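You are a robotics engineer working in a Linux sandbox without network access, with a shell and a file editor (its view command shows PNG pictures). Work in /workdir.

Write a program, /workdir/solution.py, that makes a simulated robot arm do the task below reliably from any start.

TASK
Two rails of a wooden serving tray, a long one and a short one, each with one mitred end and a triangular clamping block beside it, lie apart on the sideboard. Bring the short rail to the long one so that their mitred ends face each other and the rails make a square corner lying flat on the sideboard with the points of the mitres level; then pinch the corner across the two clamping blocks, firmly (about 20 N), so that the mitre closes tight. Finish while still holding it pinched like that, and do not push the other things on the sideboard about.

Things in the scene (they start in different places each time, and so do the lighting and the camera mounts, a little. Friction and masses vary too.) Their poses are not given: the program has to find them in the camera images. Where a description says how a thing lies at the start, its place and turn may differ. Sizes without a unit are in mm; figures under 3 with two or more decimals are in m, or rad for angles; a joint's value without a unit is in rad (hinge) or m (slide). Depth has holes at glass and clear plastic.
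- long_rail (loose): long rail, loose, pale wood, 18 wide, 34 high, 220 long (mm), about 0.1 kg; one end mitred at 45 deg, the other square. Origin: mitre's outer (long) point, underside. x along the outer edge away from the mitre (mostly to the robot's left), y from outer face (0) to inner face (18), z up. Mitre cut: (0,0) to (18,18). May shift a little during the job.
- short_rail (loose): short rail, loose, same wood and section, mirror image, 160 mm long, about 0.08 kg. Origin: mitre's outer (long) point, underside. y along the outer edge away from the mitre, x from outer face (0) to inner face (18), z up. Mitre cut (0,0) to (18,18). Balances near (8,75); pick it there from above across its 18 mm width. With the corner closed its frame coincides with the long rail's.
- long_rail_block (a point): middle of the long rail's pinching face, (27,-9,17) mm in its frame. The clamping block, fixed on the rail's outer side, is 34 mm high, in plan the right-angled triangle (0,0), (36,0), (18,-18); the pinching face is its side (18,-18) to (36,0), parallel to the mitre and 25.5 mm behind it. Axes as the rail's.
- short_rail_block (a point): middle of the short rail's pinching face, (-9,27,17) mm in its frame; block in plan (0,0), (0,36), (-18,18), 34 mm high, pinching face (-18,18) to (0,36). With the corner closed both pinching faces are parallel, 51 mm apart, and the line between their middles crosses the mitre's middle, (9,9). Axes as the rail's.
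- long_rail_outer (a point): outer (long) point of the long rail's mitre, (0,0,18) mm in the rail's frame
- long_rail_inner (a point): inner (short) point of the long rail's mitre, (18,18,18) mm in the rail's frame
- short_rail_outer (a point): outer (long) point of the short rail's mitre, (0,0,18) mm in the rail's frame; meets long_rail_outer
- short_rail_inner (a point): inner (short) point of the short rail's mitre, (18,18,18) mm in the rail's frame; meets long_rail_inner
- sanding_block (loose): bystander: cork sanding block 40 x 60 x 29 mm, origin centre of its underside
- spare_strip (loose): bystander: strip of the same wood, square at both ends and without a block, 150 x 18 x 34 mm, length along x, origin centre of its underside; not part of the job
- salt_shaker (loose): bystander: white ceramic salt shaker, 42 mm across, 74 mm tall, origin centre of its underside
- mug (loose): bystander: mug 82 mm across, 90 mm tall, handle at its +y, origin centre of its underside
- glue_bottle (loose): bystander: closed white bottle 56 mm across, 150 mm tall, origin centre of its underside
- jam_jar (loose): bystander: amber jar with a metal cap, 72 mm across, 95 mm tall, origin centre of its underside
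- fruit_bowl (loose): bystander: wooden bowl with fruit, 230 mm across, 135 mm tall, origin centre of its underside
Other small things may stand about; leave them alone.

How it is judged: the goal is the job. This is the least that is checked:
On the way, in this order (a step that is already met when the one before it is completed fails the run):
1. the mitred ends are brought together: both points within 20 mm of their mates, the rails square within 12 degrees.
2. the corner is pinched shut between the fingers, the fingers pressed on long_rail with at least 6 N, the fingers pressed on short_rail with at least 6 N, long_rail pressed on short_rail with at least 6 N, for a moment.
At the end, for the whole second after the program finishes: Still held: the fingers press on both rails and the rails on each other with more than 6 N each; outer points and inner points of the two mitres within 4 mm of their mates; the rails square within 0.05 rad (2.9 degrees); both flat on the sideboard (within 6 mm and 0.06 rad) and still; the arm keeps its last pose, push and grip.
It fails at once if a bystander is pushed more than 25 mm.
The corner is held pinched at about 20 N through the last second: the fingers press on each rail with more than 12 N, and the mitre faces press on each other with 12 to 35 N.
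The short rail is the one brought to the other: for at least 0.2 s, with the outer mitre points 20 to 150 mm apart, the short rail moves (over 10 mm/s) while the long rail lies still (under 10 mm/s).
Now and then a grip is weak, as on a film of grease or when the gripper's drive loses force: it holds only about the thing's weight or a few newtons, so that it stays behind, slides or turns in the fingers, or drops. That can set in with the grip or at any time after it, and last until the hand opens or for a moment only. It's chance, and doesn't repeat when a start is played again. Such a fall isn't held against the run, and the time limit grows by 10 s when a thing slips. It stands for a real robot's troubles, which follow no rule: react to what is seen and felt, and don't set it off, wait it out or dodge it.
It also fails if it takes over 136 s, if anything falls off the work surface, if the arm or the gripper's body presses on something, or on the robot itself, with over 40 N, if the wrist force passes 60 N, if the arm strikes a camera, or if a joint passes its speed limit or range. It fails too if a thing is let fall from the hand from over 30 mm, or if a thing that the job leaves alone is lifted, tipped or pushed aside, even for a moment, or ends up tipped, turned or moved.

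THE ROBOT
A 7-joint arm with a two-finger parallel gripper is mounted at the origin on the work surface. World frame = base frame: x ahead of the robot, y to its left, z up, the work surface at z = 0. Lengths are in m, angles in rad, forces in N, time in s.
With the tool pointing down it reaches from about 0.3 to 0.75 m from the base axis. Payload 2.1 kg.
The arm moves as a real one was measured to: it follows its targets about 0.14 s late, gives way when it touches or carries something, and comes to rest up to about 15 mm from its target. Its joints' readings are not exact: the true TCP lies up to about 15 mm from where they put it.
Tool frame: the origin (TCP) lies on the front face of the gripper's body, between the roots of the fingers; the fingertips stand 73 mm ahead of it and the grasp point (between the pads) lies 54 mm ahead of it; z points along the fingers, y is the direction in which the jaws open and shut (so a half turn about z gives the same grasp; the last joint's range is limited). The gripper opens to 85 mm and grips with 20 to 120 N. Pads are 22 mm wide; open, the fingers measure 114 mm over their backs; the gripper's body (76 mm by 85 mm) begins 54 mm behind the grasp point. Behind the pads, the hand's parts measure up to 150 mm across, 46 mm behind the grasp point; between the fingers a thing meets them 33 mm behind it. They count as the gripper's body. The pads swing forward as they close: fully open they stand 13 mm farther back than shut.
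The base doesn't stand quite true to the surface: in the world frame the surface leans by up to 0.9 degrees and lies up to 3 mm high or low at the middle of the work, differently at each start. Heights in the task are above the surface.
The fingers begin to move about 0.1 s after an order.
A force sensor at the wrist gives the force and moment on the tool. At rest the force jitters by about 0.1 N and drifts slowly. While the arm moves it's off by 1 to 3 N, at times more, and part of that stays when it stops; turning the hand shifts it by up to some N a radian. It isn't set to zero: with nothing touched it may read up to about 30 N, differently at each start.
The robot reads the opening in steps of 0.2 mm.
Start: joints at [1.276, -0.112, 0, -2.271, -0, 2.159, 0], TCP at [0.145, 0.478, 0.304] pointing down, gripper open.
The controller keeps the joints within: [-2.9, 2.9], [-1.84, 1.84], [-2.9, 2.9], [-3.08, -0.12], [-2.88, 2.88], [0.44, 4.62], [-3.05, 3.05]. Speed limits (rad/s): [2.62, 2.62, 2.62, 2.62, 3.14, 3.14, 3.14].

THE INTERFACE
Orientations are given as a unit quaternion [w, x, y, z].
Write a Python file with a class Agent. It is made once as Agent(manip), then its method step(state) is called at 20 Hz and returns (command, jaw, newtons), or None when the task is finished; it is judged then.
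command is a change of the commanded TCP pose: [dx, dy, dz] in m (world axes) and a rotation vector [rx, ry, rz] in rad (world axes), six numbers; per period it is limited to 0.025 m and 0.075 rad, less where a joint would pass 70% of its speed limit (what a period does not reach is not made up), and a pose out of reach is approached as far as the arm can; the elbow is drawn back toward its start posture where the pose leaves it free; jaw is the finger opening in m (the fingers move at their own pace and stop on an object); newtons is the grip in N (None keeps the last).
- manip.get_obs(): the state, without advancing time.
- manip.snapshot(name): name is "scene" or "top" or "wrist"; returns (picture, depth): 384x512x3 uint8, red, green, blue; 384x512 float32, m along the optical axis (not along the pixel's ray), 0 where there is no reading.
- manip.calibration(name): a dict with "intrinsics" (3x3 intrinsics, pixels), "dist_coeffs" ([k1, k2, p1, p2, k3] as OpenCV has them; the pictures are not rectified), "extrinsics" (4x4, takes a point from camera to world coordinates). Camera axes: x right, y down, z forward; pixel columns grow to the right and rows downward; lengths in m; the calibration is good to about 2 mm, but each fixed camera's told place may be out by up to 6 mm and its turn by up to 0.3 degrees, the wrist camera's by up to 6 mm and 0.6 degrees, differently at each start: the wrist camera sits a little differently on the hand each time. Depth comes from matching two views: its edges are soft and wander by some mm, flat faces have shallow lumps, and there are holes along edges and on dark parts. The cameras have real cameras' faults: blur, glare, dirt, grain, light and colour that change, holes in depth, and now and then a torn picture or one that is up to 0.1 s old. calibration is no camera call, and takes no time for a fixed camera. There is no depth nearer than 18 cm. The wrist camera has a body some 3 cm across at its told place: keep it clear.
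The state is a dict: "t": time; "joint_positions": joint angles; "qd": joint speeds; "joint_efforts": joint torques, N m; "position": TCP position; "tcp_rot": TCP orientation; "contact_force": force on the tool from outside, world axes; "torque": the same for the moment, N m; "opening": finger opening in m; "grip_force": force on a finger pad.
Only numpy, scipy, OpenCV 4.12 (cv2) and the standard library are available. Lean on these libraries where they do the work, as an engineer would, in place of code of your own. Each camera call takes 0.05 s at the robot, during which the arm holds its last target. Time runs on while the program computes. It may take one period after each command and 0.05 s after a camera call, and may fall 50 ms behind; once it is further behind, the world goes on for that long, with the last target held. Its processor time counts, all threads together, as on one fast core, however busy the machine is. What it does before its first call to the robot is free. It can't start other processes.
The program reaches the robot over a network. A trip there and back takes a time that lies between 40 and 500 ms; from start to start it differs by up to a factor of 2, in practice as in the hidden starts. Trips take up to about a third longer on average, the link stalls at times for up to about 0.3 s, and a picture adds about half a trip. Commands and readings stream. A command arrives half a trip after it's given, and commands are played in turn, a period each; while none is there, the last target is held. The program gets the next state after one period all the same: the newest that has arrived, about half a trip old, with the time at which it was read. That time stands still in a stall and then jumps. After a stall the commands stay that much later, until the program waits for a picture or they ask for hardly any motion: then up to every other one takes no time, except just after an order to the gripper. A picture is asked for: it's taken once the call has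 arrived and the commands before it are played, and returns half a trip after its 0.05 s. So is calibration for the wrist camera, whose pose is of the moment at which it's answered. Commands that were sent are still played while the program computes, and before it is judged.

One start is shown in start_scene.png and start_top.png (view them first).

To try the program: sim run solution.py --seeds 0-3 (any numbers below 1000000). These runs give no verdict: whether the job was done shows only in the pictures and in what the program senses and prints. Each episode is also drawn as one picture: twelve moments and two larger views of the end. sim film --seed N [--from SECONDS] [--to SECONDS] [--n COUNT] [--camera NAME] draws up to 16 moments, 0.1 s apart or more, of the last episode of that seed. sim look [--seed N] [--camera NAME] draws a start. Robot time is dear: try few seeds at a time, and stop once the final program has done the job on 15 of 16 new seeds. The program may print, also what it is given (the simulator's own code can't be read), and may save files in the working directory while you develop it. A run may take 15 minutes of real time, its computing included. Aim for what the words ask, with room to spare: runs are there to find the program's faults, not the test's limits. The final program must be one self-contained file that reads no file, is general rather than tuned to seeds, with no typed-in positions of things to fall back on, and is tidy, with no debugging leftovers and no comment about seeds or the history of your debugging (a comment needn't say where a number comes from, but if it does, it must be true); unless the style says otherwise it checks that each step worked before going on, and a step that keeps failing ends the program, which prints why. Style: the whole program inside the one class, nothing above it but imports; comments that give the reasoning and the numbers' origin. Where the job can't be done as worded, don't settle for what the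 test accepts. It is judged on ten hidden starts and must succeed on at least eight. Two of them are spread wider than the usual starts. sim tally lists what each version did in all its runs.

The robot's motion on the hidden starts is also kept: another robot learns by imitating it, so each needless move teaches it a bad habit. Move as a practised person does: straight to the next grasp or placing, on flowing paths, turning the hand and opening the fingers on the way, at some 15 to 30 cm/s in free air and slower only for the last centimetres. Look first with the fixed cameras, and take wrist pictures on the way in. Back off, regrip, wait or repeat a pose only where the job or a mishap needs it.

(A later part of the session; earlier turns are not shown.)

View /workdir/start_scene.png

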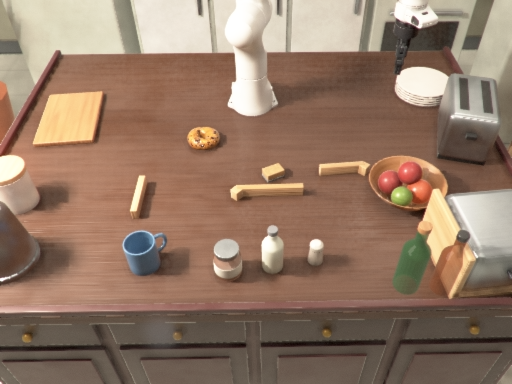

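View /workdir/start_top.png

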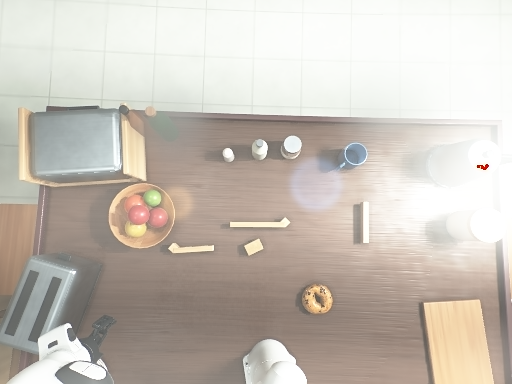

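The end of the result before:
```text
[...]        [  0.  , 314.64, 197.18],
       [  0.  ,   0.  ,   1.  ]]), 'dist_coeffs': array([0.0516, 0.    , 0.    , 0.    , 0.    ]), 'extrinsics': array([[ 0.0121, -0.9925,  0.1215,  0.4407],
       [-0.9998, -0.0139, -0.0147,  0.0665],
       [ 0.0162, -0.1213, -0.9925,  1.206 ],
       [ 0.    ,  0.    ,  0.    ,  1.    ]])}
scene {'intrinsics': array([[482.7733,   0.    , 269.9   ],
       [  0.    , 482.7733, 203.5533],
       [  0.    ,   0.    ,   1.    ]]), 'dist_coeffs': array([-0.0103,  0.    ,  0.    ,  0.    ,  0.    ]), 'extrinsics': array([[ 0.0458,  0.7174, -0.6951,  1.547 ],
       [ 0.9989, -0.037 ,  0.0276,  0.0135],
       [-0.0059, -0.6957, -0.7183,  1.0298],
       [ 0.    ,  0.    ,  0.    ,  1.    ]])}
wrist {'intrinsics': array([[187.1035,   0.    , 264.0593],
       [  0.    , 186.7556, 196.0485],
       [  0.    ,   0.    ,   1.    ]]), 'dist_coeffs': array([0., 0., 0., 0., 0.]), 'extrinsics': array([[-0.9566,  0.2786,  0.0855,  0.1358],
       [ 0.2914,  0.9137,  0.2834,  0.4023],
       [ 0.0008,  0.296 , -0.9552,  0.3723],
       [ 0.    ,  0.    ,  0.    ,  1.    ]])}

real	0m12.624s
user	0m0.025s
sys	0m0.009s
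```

```bash
cd /workdir; cat > v1.py <<'E'
import pickle,glob,numpy as np,cv2
from scipy.spatial.transform import Rotation as R
np.set_printoptions(precision=4,suppress=True,linewidth=150)
def cloud(dep,c):
    v,u=np.mgrid[:384,:512]
    n=cv2.undistortPoints(np.stack([u,v],-1).reshape(-1,1,2).astype(np.float32),c['intrinsics'],c['dist_coeffs']).reshape(384,512,2)
    P=np.dstack([n*dep[...,None],dep]);T=c['extrinsics']
    return P@T[:3,:3].T+T[:3,3]
if __name__=='__main__':
  rows=[]
  for i,f in enumerate(sorted(glob.glob('data/p_*'))):
    d=pickle.load(open(f,'rb'));row=[]
    st=d['st'];T=np.eye(4);T[:3,:3]=R.from_quat(st['tcp_rot'],scalar_first=True).as_matrix();T[:3,3]=st['position']
    if i<3:print(np.linalg.inv(T)@d['wrist'][1]['extrinsics'])
    for n in ('top','scene','wrist'):
        (im,dep),c=d[n];P=cloud(dep,c)
        m=(dep>0)&(abs(P[...,2])<.03)&(P[...,0]>.15)&(P[...,0]<.75)&(abs(P[...,1])<.5)
        Q=P[m];A=np.c_[Q[:,:2]-[.5,0],np.ones(len(Q))];k=np.ones(len(Q),bool)
        for t in (.015,.008,.005,.005):
            w=np.linalg.lstsq(A[k],Q[k,2],rcond=None)[0];k=abs(A@w-Q[:,2])<t
        print(i,n,w,np.std((A@w-Q[:,2])[k]))
        h=P[...,2]-((P[...,0]-.5)*w[0]+P[...,1]*w[1]+w[2])
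        col=cv2.applyColorMap(np.clip((h+.01)/.1*255,0,255).astype(np.uint8),cv2.COLORMAP_TURBO);col[dep==0]=0
        row.append(col)
    if i<3: rows.append(np.hstack(row))
  cv2.imwrite('m.png',np.vstack(rows))
E
python3 v1.py
```

View /workdir/m.png

```text
[[-0.0002  0.9552  0.2961 -0.0758]
 [-1.     -0.     -0.0007  0.0126]
 [-0.0007 -0.2961  0.9552 -0.0684]
 [ 0.      0.      0.      1.    ]]
0 top [0.015  0.0009 0.004 ] 0.002563380664154187
0 scene [ 0.0159  0.0024 -0.0053] 0.00243500289399134
0 wrist [ 0.0192  0.016  -0.0034] 0.0011493266856403954
[[-0.0001  0.9552  0.296  -0.0758]
 [-1.      0.0001 -0.0007  0.0126]
 [-0.0007 -0.296   0.9552 -0.0684]
 [ 0.      0.      0.      1.    ]]
1 top [0.0048 0.0109 0.0028] 0.002564839372549609
1 scene [ 0.0005  0.0153 -0.0031] 0.0024374407152015533
1 wrist [-0.0031  0.0218 -0.0056] 0.0011235942693742628
[[-0.0002  0.9552  0.2961 -0.0758]
 [-1.      0.     -0.0007  0.0126]
 [-0.0007 -0.2961  0.9552 -0.0684]
 [ 0.      0.      0.      1.    ]]
2 top [-0.0156  0.0031  0.0033] 0.0025703110496096
2 scene [-0.0117  0.0011 -0.0024] 0.0023923586427061767
2 wrist [-0.0104  0.0111 -0.0011] 0.0011092337651807352
3 top [-0.0012  0.0096  0.0015] 0.0025631158387880394
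3 scene [-0.0037  0.0123  0.0115] 0.0024170548676296535
3 wrist [0.0072 0.0179 0.0048] 0.0011009414977044302
4 top [-0.0013  0.0136 -0.0045] 0.0025740527936184824
4 scene [-0.0024  0.0098  0.0044] 0.0024281504958283857
4 wrist [-0.0024  0.0232 -0.0064] 0.0011139292238173646
5 top [-0.0098 -0.0005  0.0011] 0.0025755913809031436
5 scene [-0.0136 -0.0042  0.0121] 0.0024347135489207303
5 wrist [-0.0068  0.0098 -0.0033] 0.0011224678781507173
6 top [-0.0102  0.0005  0.0068] 0.0025684824664385575
6 scene [-0.0086  0.0046  0.0048] 0.002419805710160714
6 wrist [-0.0075  0.0149  0.0057] 0.0010975480464910758
7 top [ 0.0118  0.012  -0.0007] 0.002566275140516108
7 scene [0.0044 0.013  0.0047] 0.002381018734075467
7 wrist [ 0.0058  0.0289 -0.0034] 0.001110915898114002
```

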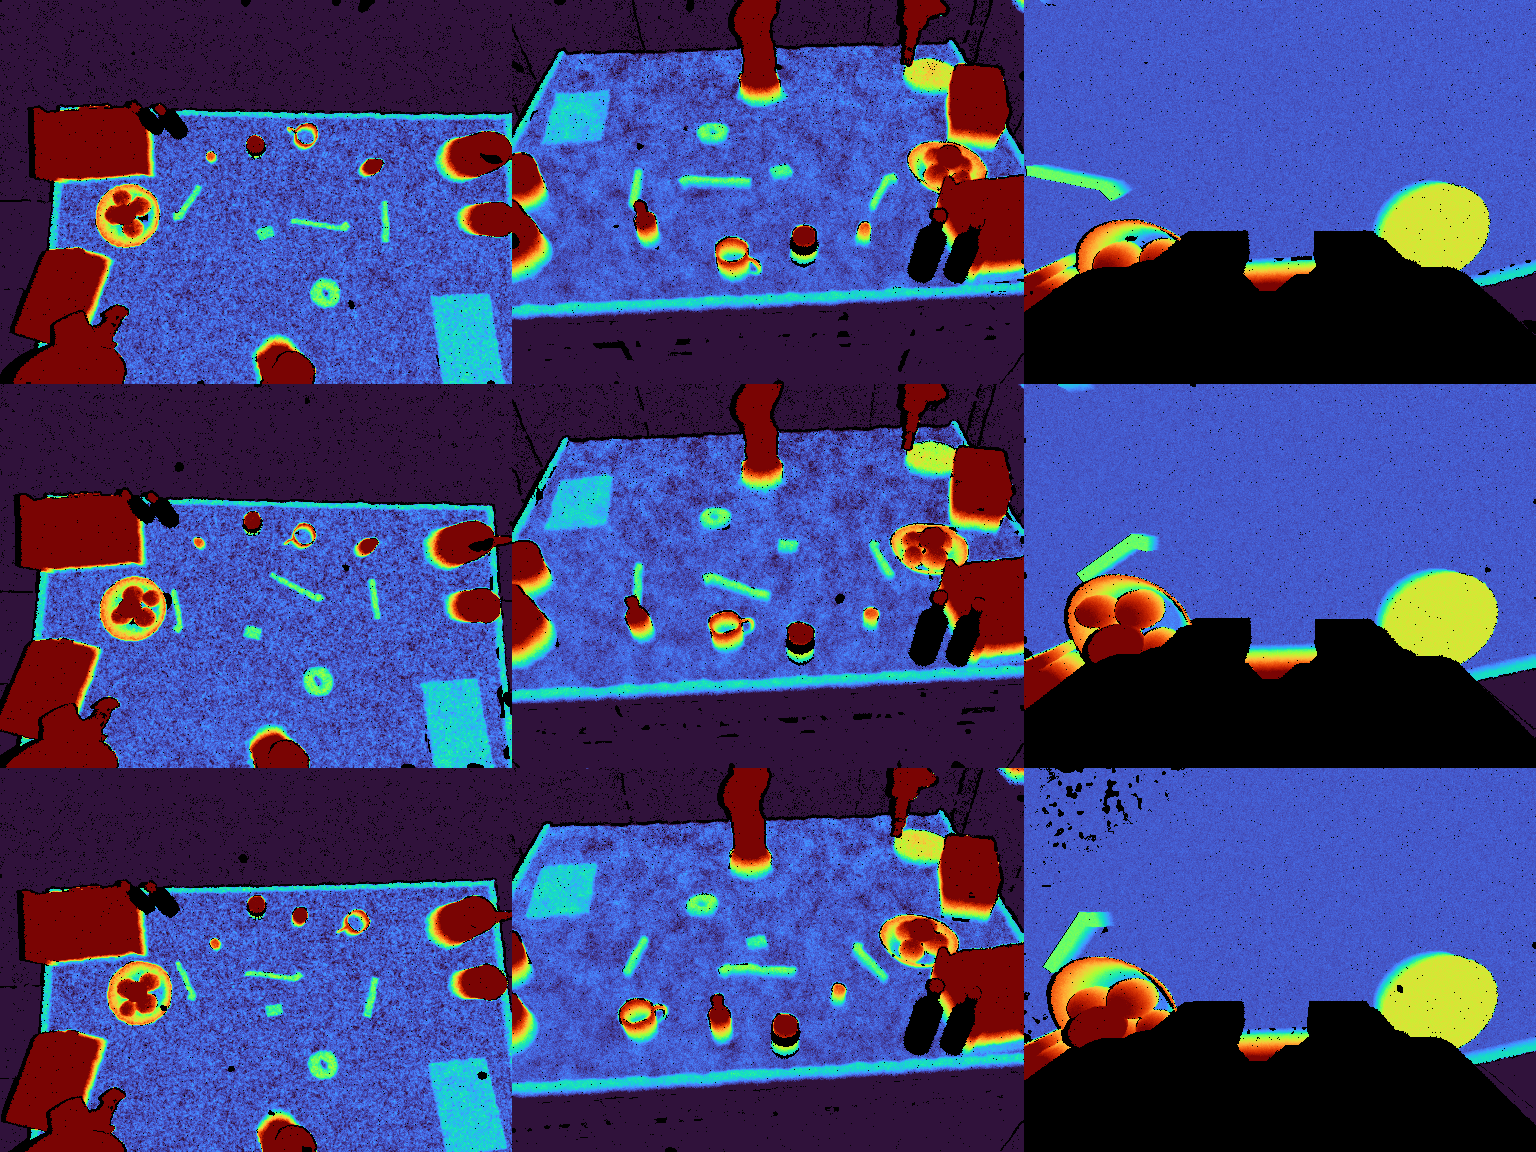

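```bash
cd /workdir; cat > v2.py <<'E'
import pickle,glob,numpy as np,cv2
t=[]
for i,f in enumerate(sorted(glob.glob('data/p_*'))):
    d=pickle.load(open(f,'rb'));(im,dep),c=d['wrist']
    a=im[200:320,160:360,::-1];a=(255*(a/255.)**.6).astype(np.uint8)
    a=cv2.resize(a,None,fx=4,fy=4,interpolation=cv2.INTER_CUBIC)
    m=cv2.resize((dep[200:320,160:360]==0).astype(np.uint8),None,fx=4,fy=4,interpolation=0)
    cs,_=cv2.findContours(m,cv2.RETR_LIST,cv2.CHAIN_APPROX_NONE);cv2.drawContours(a,[c for c in cs if len(c)>100],-1,(0,0,255),1)
    t.append(a)
cv2.imwrite('m.png',np.vstack([np.hstack(t[i:i+2]) for i in (0,2,4,6)]))
E
python3 v2.py
```

View /workdir/m.png

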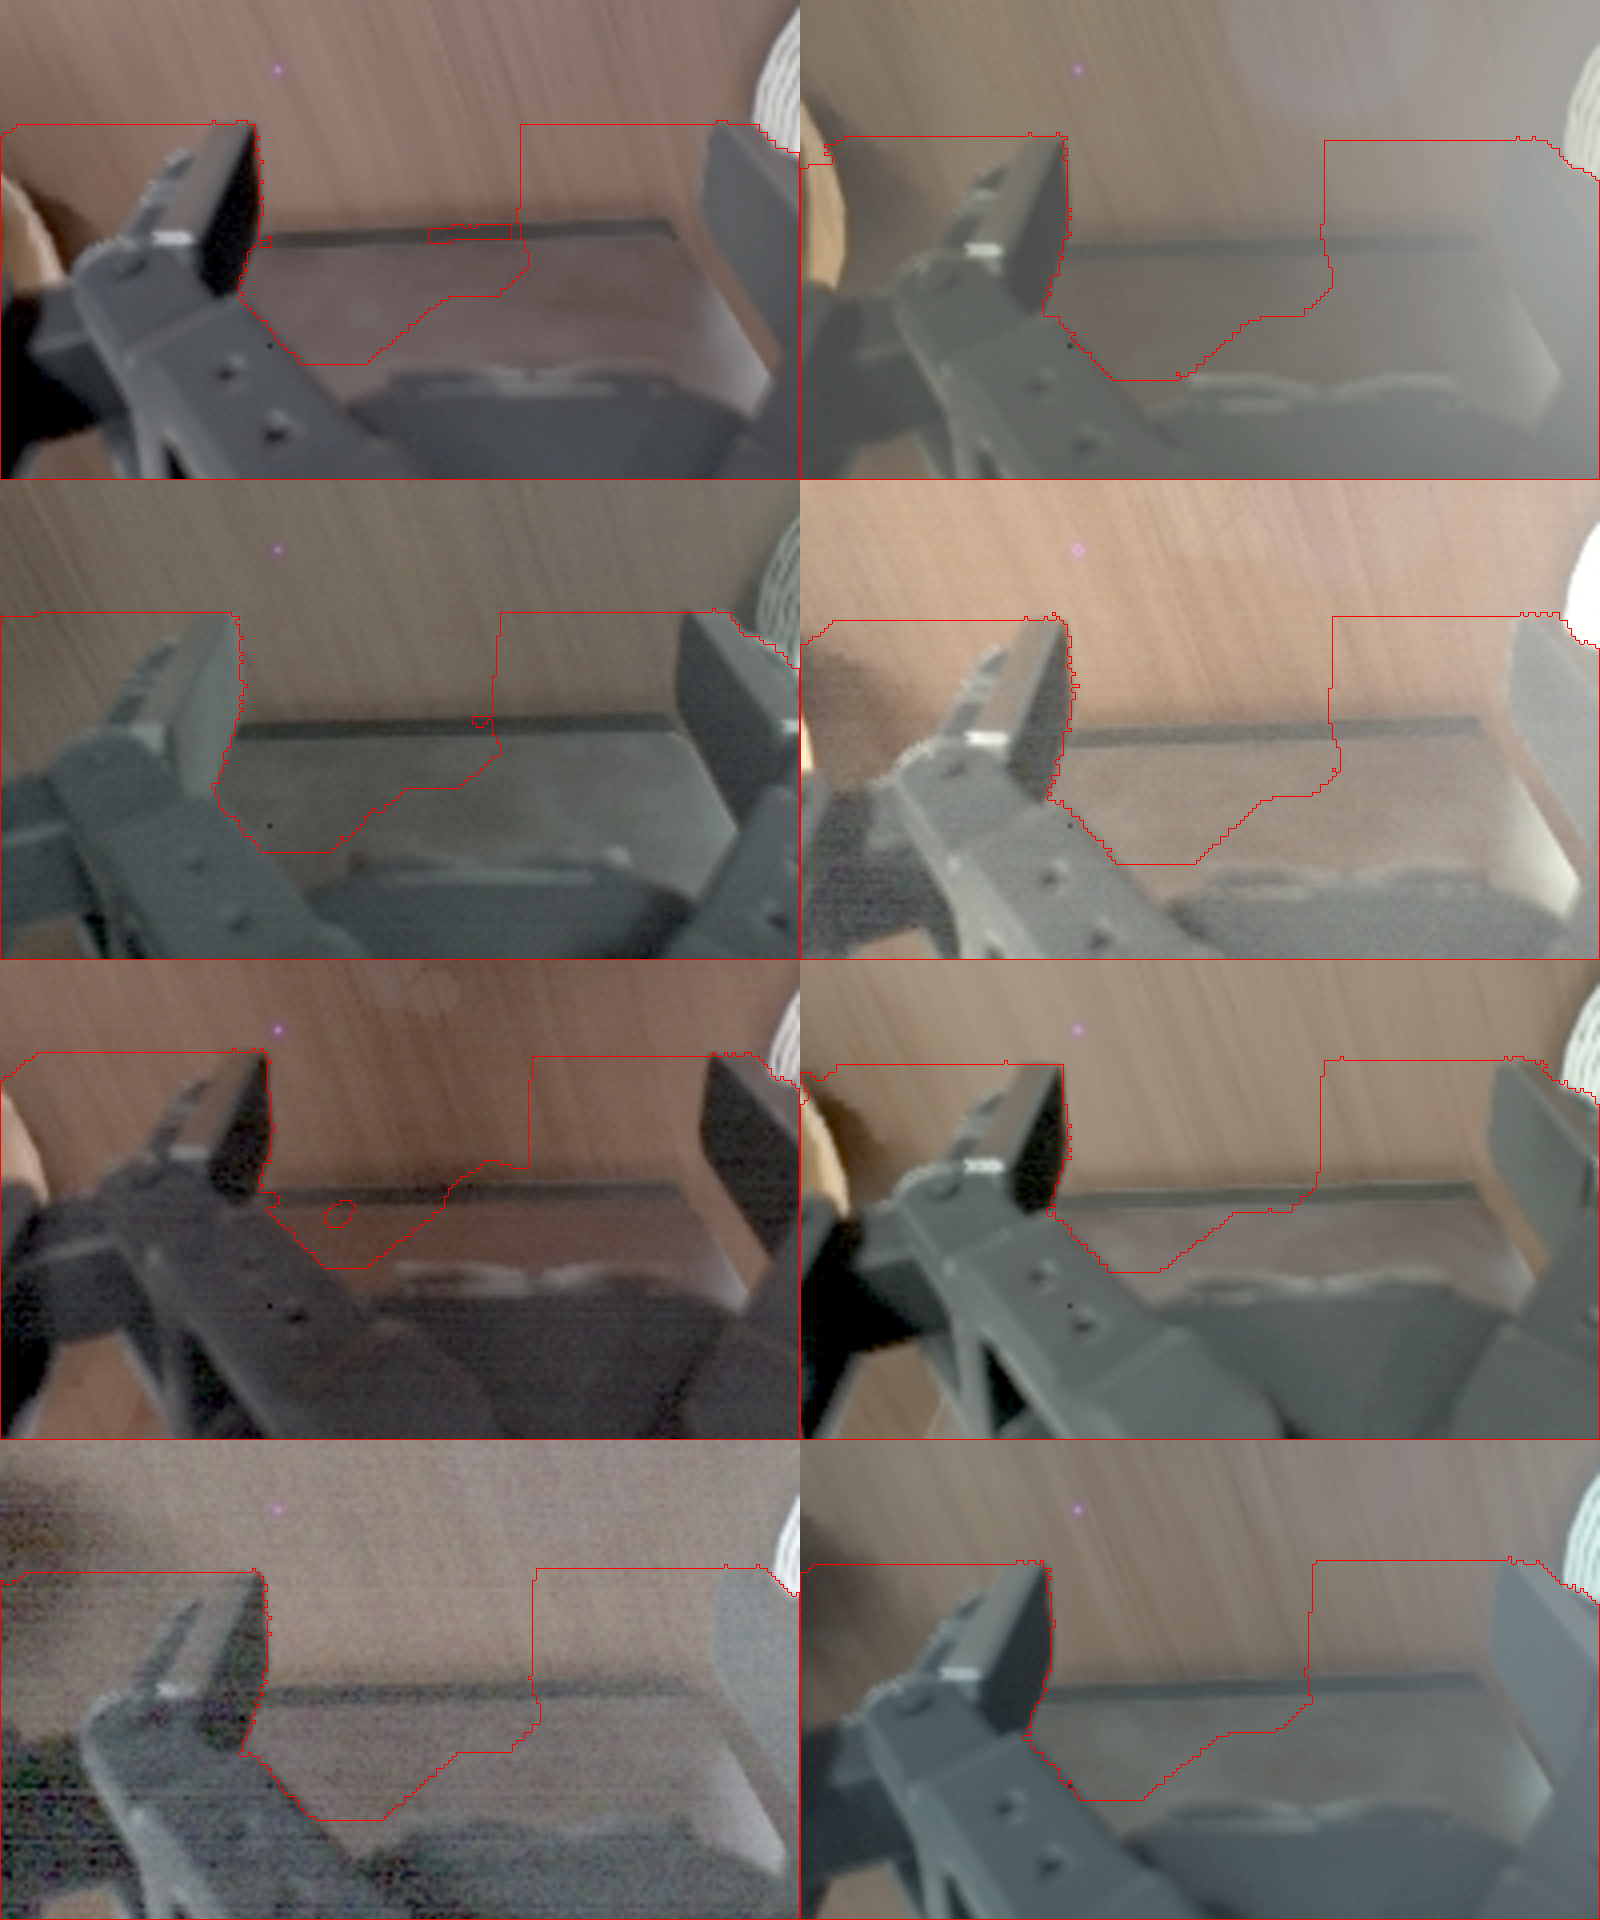

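```bash
cd /workdir; cat > det.py <<'E'
import numpy as np, cv2, time
from scipy.spatial.transform import Rotation as Rot
LONG=np.array([[0,0],[18,-18],[36,0],[220,0],[220,18],[18,18]])*1e-3
SHORT=LONG[::-1,::-1].copy(); SHORT[SHORT>.2]=.16
H=.034
def view(img,dep,K,dist,T):
    v,u=np.mgrid[:384,:512]
    x=(u-K[0,2])/K[0,0];y=(v-K[1,2])/K[1,1]
    s=1.
    for _ in range(3): s=1/(1+dist[0]*(x*x+y*y)*s*s)
    P=np.dstack([x*s*dep,y*s*dep,dep])@T[:3,:3].T+T[:3,3]
    Q=P[::3,::3][dep[::3,::3]>0]
    Q=Q[(abs(Q[:,2])<.035)&(Q[:,0]>.1)&(Q[:,0]<.8)&(abs(Q[:,1])<.55)]
    A=np.c_[Q[:,:2],np.ones(len(Q))];k=abs(Q[:,2]-np.median(Q[:,2]))<.012
    for t in (.008,.005,.005):
        w=np.linalg.lstsq(A[k],Q[k,2],rcond=None)[0];k=abs(A@w-Q[:,2])<t
    h=P[...,2]-P[...,:2]@w[:2]-w[2]
    h[dep==0]=np.nan
    return dict(img=img,K=K,dist=dist,T=T,plane=w,h=h.astype(np.float32),P=P)
def proj(v,P):
    c=(P-v['T'][:3,3])@v['T'][:3,:3];n=c[...,:2]/c[...,2:]
    n=n*(1+v['dist'][0]*(n*n).sum(-1,keepdims=True))
    return n*[v['K'][0,0],v['K'][1,1]]+v['K'][:2,2]
def rot2(a): return np.array([[np.cos(a),-np.sin(a)],[np.sin(a),np.cos(a)]])
def find(v):
    c=.003;o=np.array([.1,-.6]);g=np.stack(np.meshgrid(np.arange(260),np.arange(400)),-1)*c+o
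    uv=proj(v,np.dstack([g,g@v['plane'][:2]+v['plane'][2]+H])).astype(np.float32)
    h=cv2.remap(v['h'],uv,None,cv2.INTER_NEAREST,borderValue=np.nan)
    f=np.interp(h,[.008,.026,.044,.056],[0,1,1,0]);f[np.isnan(h)]=.3;f=f.astype(np.float32)
    gr=cv2.remap(v['img'][...,1].astype(np.float32),uv,None,cv2.INTER_LINEAR)
    bg=cv2.medianBlur(gr.astype(np.uint8),21).astype(np.float32)
    b=np.clip((gr-bg)/np.maximum(.5*(cv2.dilate(gr,np.ones((15,15)))-bg),10)*.5,0,1)
    F=f*(.5+.5*b)
    out=[]
    for poly in (LONG,SHORT):
        mid=(poly.min(0)+poly.max(0))/2;best=[]
        for a in np.radians(np.arange(0,360,4)):
            m=np.zeros((91*3,91*3),np.uint8)
            cv2.fillPoly(m,[np.round(((poly-mid)@rot2(a).T/c*3+136)*16).astype(np.int32)],255,shift=4)
            m=cv2.resize(m,(91,91),interpolation=cv2.INTER_AREA).astype(np.float32)/255
            ring=cv2.dilate(m,np.ones((9,9)))-cv2.dilate(m,np.ones((3,3)))
            s=cv2.filter2D(F,-1,m/m.sum()-ring/ring.sum(),borderType=cv2.BORDER_CONSTANT)
            _,mx,_,l=cv2.minMaxLoc(s);best.append((mx,*(o+np.array(l)*c-rot2(a)@mid),a))
        best.sort(reverse=True);out.append(np.array(best))
        p=out[-1][0];cv2.fillPoly(F,[np.round(((poly-mid)*1.3@rot2(p[3]).T+rot2(p[3])@mid+p[1:3]-o)/c).astype(np.int32)],0)
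    return out,f*(.5+.5*b)
if __name__=='__main__':
    import pickle,glob
    cv2.setNumThreads(1)
    t=[]
    for i,f in enumerate(sorted(glob.glob('data/p_*'))):
      d=pickle.load(open(f,'rb'))
      for n in ('top','scene'):
        (im,dep),c=d[n];t0=time.time()
        v=view(im,dep,c['intrinsics'],c['dist_coeffs'],c['extrinsics']);o,F=find(v)
        s=''
        for b in o:
            alt=[r for r in b if np.cos(r[3]-b[0,3])<.8 or np.hypot(*(r[1:3]-b[0,1:3]))>.05][0]
            s+=f' {b[0].round(3)} alt {alt[0]:.2f}'
        print(i,n,s,round(time.time()-t0,2))
        if i<4:t.append((F*255).astype(np.uint8))
    cv2.imwrite('m.png',np.vstack([np.hstack(t[0::2]),np.hstack(t[1::2])]))
E
python3 det.py
```

View /workdir/m.png

```text
0 top  [ 0.838  0.464 -0.259  1.466] alt 0.74 [0.881 0.469 0.388 4.189] alt 0.76 1.21
0 scene  [ 0.73   0.467 -0.262  1.466] alt 0.64 [0.832 0.475 0.394 4.189] alt 0.75 0.99
1 top  [ 0.833  0.523 -0.192  1.117] alt 0.76 [0.84  0.394 0.341 4.957] alt 0.75 0.85
1 scene  [ 0.745  0.513 -0.182  1.047] alt 0.71 [0.804 0.391 0.344 4.957] alt 0.75 0.87
2 top  [ 0.83   0.536 -0.1    1.466] alt 0.73 [0.875 0.448 0.307 5.166] alt 0.80 0.85
2 scene  [ 0.615  0.545 -0.112  1.466] alt 0.55 [0.764 0.457 0.298 5.166] alt 0.68 0.86
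3 top  [ 0.824  0.572 -0.111  1.187] alt 0.73 [ 0.729  0.461 -0.433  4.608] alt 0.73 0.85
3 scene  [ 0.725  0.569 -0.108  1.187] alt 0.65 [0.746 0.493 0.136 5.166] alt 0.72 0.87
4 top  [ 0.856  0.59  -0.135  1.187] alt 0.77 [0.857 0.352 0.267 0.349] alt 0.77 0.88
4 scene  [ 0.719  0.606 -0.144  1.257] alt 0.65 [ 0.749  0.417 -0.365  4.887] alt 0.73 0.86
5 top  [ 0.816  0.613 -0.065  1.815] alt 0.73 [0.797 0.46  0.217 0.07 ] alt 0.74 0.93
5 scene  [ 0.722  0.613 -0.068  1.815] alt 0.63 [ 0.747  0.389 -0.349  4.608] alt 0.71 0.92
6 top  [ 0.809  0.615 -0.203  1.047] alt 0.73 [0.817 0.543 0.241 6.004] alt 0.76 0.92
6 scene  [ 0.7    0.63  -0.2    1.047] alt 0.67 [ 0.75   0.384 -0.385  5.027] alt 0.75 0.89
7 top  [ 0.788  0.507 -0.123  1.396] alt 0.69 [0.842 0.553 0.292 3.84 ] alt 0.74 0.9
7 scene  [ 0.677  0.504 -0.12   1.396] alt 0.59 [0.789 0.548 0.295 3.91 ] alt 0.75 0.88
```

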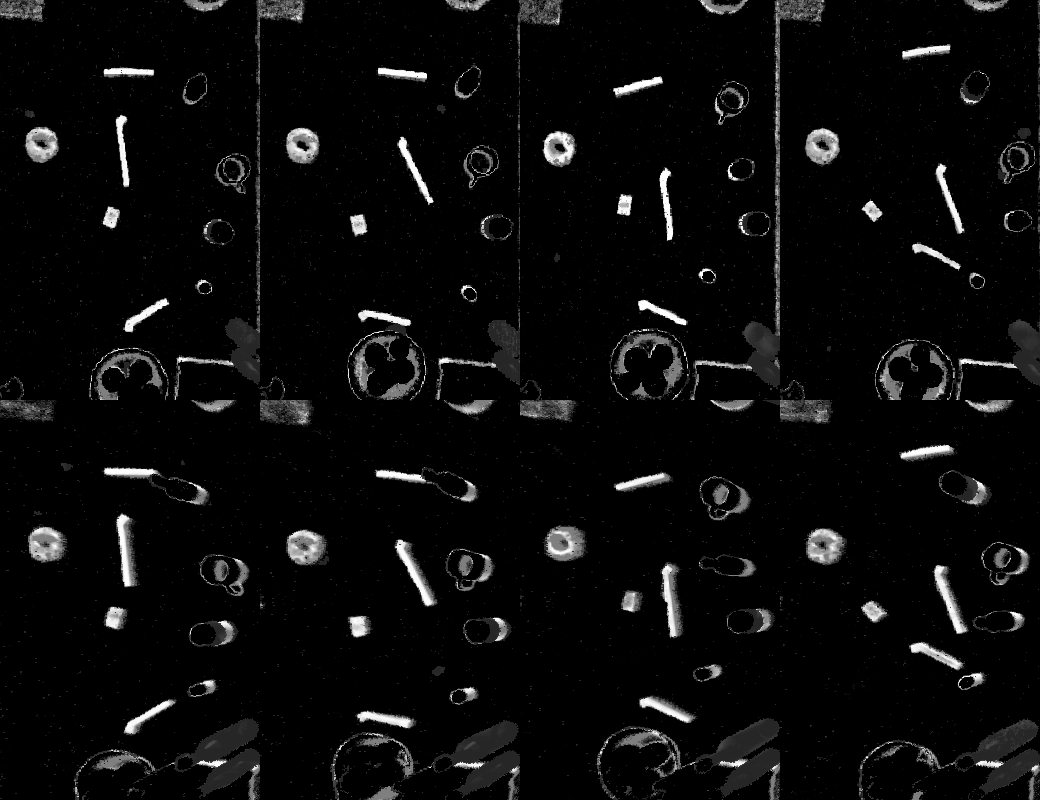

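```bash
cd /workdir; (sed -n '1,/^if __name__/p' det.py | head -n -1; cat <<'E'
import pickle
class Agent:
    def __init__(s,m): s.m=m; s.g=s.run(); s.log=[]; s.pics=[]; s.jaw=.085
    def step(s,st):
        s.st=st
        try: c=next(s.g)
        except StopIteration:
            pickle.dump((s.log,s.pics),open(f'/workdir/data/a_{time.time():.3f}.pkl','wb'));return None
        s.log.append((st,s.c.copy()));return c,s.jaw,20
    def move(s,g,T):
        a=s.c.copy();n=int(T*20)
        for i in range(1,n+1):
            u=i/n;b=a+(np.array(g)-a)*(10*u**3-15*u**4+6*u**5);d=b-s.c;s.c=b
            yield [d[0],d[1],d[2],0,0,d[3]]
    def hold(s,T): yield from s.move(s.c,T)
    def pic(s):
        p=s.m.snapshot('wrist');s.pics.append((p,s.m.get_obs(),s.m.calibration('wrist')))
    def run(s):
        im,dep=s.m.snapshot('top');c=s.m.calibration('top')
        o,_=find(view(im,dep,c['intrinsics'],c['dist_coeffs'],c['extrinsics']))
        L,S=o[0][0][1:],o[1][0][1:];print(L,S)
        R=Rot.from_quat(s.st['tcp_rot'],scalar_first=True).as_matrix()
        s.c=np.r_[s.st['position'],np.arctan2(R[1,0],R[0,0])]
        g=S[:2]+rot2(S[2])@[.009,.075];psi=(S[2]-np.pi/2-.8+np.pi)%(2*np.pi)-np.pi+.8
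        s.jaw=.045
        yield from s.move([*g,.22,psi],3.5);yield from s.hold(.8);s.pic()
        yield from s.move([*g,.17,psi],.8);yield from s.hold(.8);s.pic()
        yield from s.move([*g,.23,psi],.8)
        g=L[:2]+rot2(L[2])@[.009,.075];psi=L[2]-np.pi/2;s.jaw=.018
        yield from s.move([*g,.19,psi],3.5);yield from s.hold(.8);s.pic()
        yield from s.move([*g,.14,psi],.8);yield from s.hold(.8);s.pic()
        for ax in (0,1,2):
            for v in (.008,-.016,.008):
                d=np.zeros(4);d[ax]=v
                yield from s.move(s.c+d,1.2);yield from s.hold(.4)
        yield from s.move(s.c+[0,0,0,.05],1);yield from s.hold(.4)
        g=L[:2]+rot2(L[2])@[.009,.009];s.jaw=.075
        yield from s.move([*g,.14,psi-np.pi/4],1.5);yield from s.hold(.8);s.pic()
E
) > probe2.py; sim run probe2.py --seeds 4-5; cat > plot.py <<'E'
import numpy as np,cv2
def plot(panels,fn='m.png',W=1600,Hh=220):
    ims=[];cols=[(0,0,220),(0,150,0),(220,0,0),(0,0,0),(200,0,200),(0,160,200),(150,150,0)]
    for name,t,Y in panels:
        Y=np.asarray(Y,float).reshape(len(t),-1);im=np.full((Hh,W,3),255,np.uint8);lo,hi=np.nanmin(Y),np.nanmax(Y)+1e-9
        X=lambda x:(60+(x-t[0])/(t[-1]-t[0])*(W-70));Yf=lambda y:Hh-15-(y-lo)/(hi-lo)*(Hh-30)
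        st=10**np.floor(np.log10((hi-lo)/3));st*=[1,2,5][int(np.searchsorted([8,16],(hi-lo)/st))]
        for y in np.arange(np.ceil(lo/st)*st,hi,st):
            cv2.line(im,(60,int(Yf(y))),(W,int(Yf(y))),(225,)*3);cv2.putText(im,f'{y:.4g}' if abs(y)>1e-9 else '0',(2,int(Yf(y))+4),0,.4,(0,0,0))
        for x in range(int(t[0])+1,int(t[-1])+1):
            cv2.line(im,(int(X(x)),0),(int(X(x)),Hh),(225,)*3);cv2.putText(im,str(x),(int(X(x)),Hh-2),0,.4,(0,0,0))
        for j in range(Y.shape[1]):cv2.polylines(im,[np.int32(np.c_[X(np.array(t)),Yf(Y[:,j])]*8)],False,cols[j%7],1,cv2.LINE_AA,3)
        cv2.putText(im,name,(70,14),0,.5,(0,0,0));ims.append(im)
    cv2.imwrite(fn,np.vstack(ims))
E
cat > v3.py <<'E'
import pickle,glob,numpy as np,cv2
from scipy.spatial.transform import Rotation as Rot
from plot import plot
pan=[];ims=[]
for f in sorted(glob.glob('data/a_*')):
    log,pics=pickle.load(open(f,'rb'))
    t=np.arange(len(log))*.05;c=np.array([l[1] for l in log]);p=np.array([l[0]['position'] for l in log])
    R=Rot.from_quat([l[0]['tcp_rot'] for l in log],scalar_first=True)
    lag=8;cs=np.r_[np.tile(c[0],(lag,1)),c[:-lag]]
    e=(R*(Rot.from_euler('z',cs[:,3:])*Rot.from_euler('x',np.pi)).inv()).as_rotvec()
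    pan+=[('pos err mm',t,np.clip((p-cs[:,:3])*1e3,-20,20)),('rot err deg',t,np.clip(np.degrees(e),-3,3))]
    k=(t>12.5)&(t<28)
    pan+=[('steps',t[k],np.c_[p[k]-p[k][0],c[k,:3]-c[k,:3][0]]*1e3)]
    F=np.array([l[0]['contact_force'] for l in log]);pan+=[('F',t,F-F[0])]
    ims.append(np.hstack([x[0][0][...,::-1] for x in pics]))
plot(pan);cv2.imwrite('m2.png',np.vstack(ims))
E
python3 v3.py
```

View /workdir/m.png

View /workdir/m2.png

```text
seed 4: ran (39.18 s, 0.64 s of it while the program computed)
  peaks (forces smoothed over 0.04 s; joint_speed as a share of its limit): {'wrist_N': 0.92, 'joint_speed': 0.42}
  printed:
    [ 0.61261141 -0.06473253  1.81514242] [0.45958052 0.21719488 0.06981317]
seed 5: ran (37.38 s, 0.9 s of it while the program computed)
  peaks (forces smoothed over 0.04 s; joint_speed as a share of its limit): {'wrist_N': 0.84, 'joint_speed': 0.34}
  printed:
    [ 0.58979327 -0.13499022  1.18682389] [0.35236161 0.26682459 0.34906585]
seed 4 drawn, picture: /workdir/pics/film_10_4.png
seed 5 drawn, picture: /workdir/pics/film_10_5.png
2 run
```

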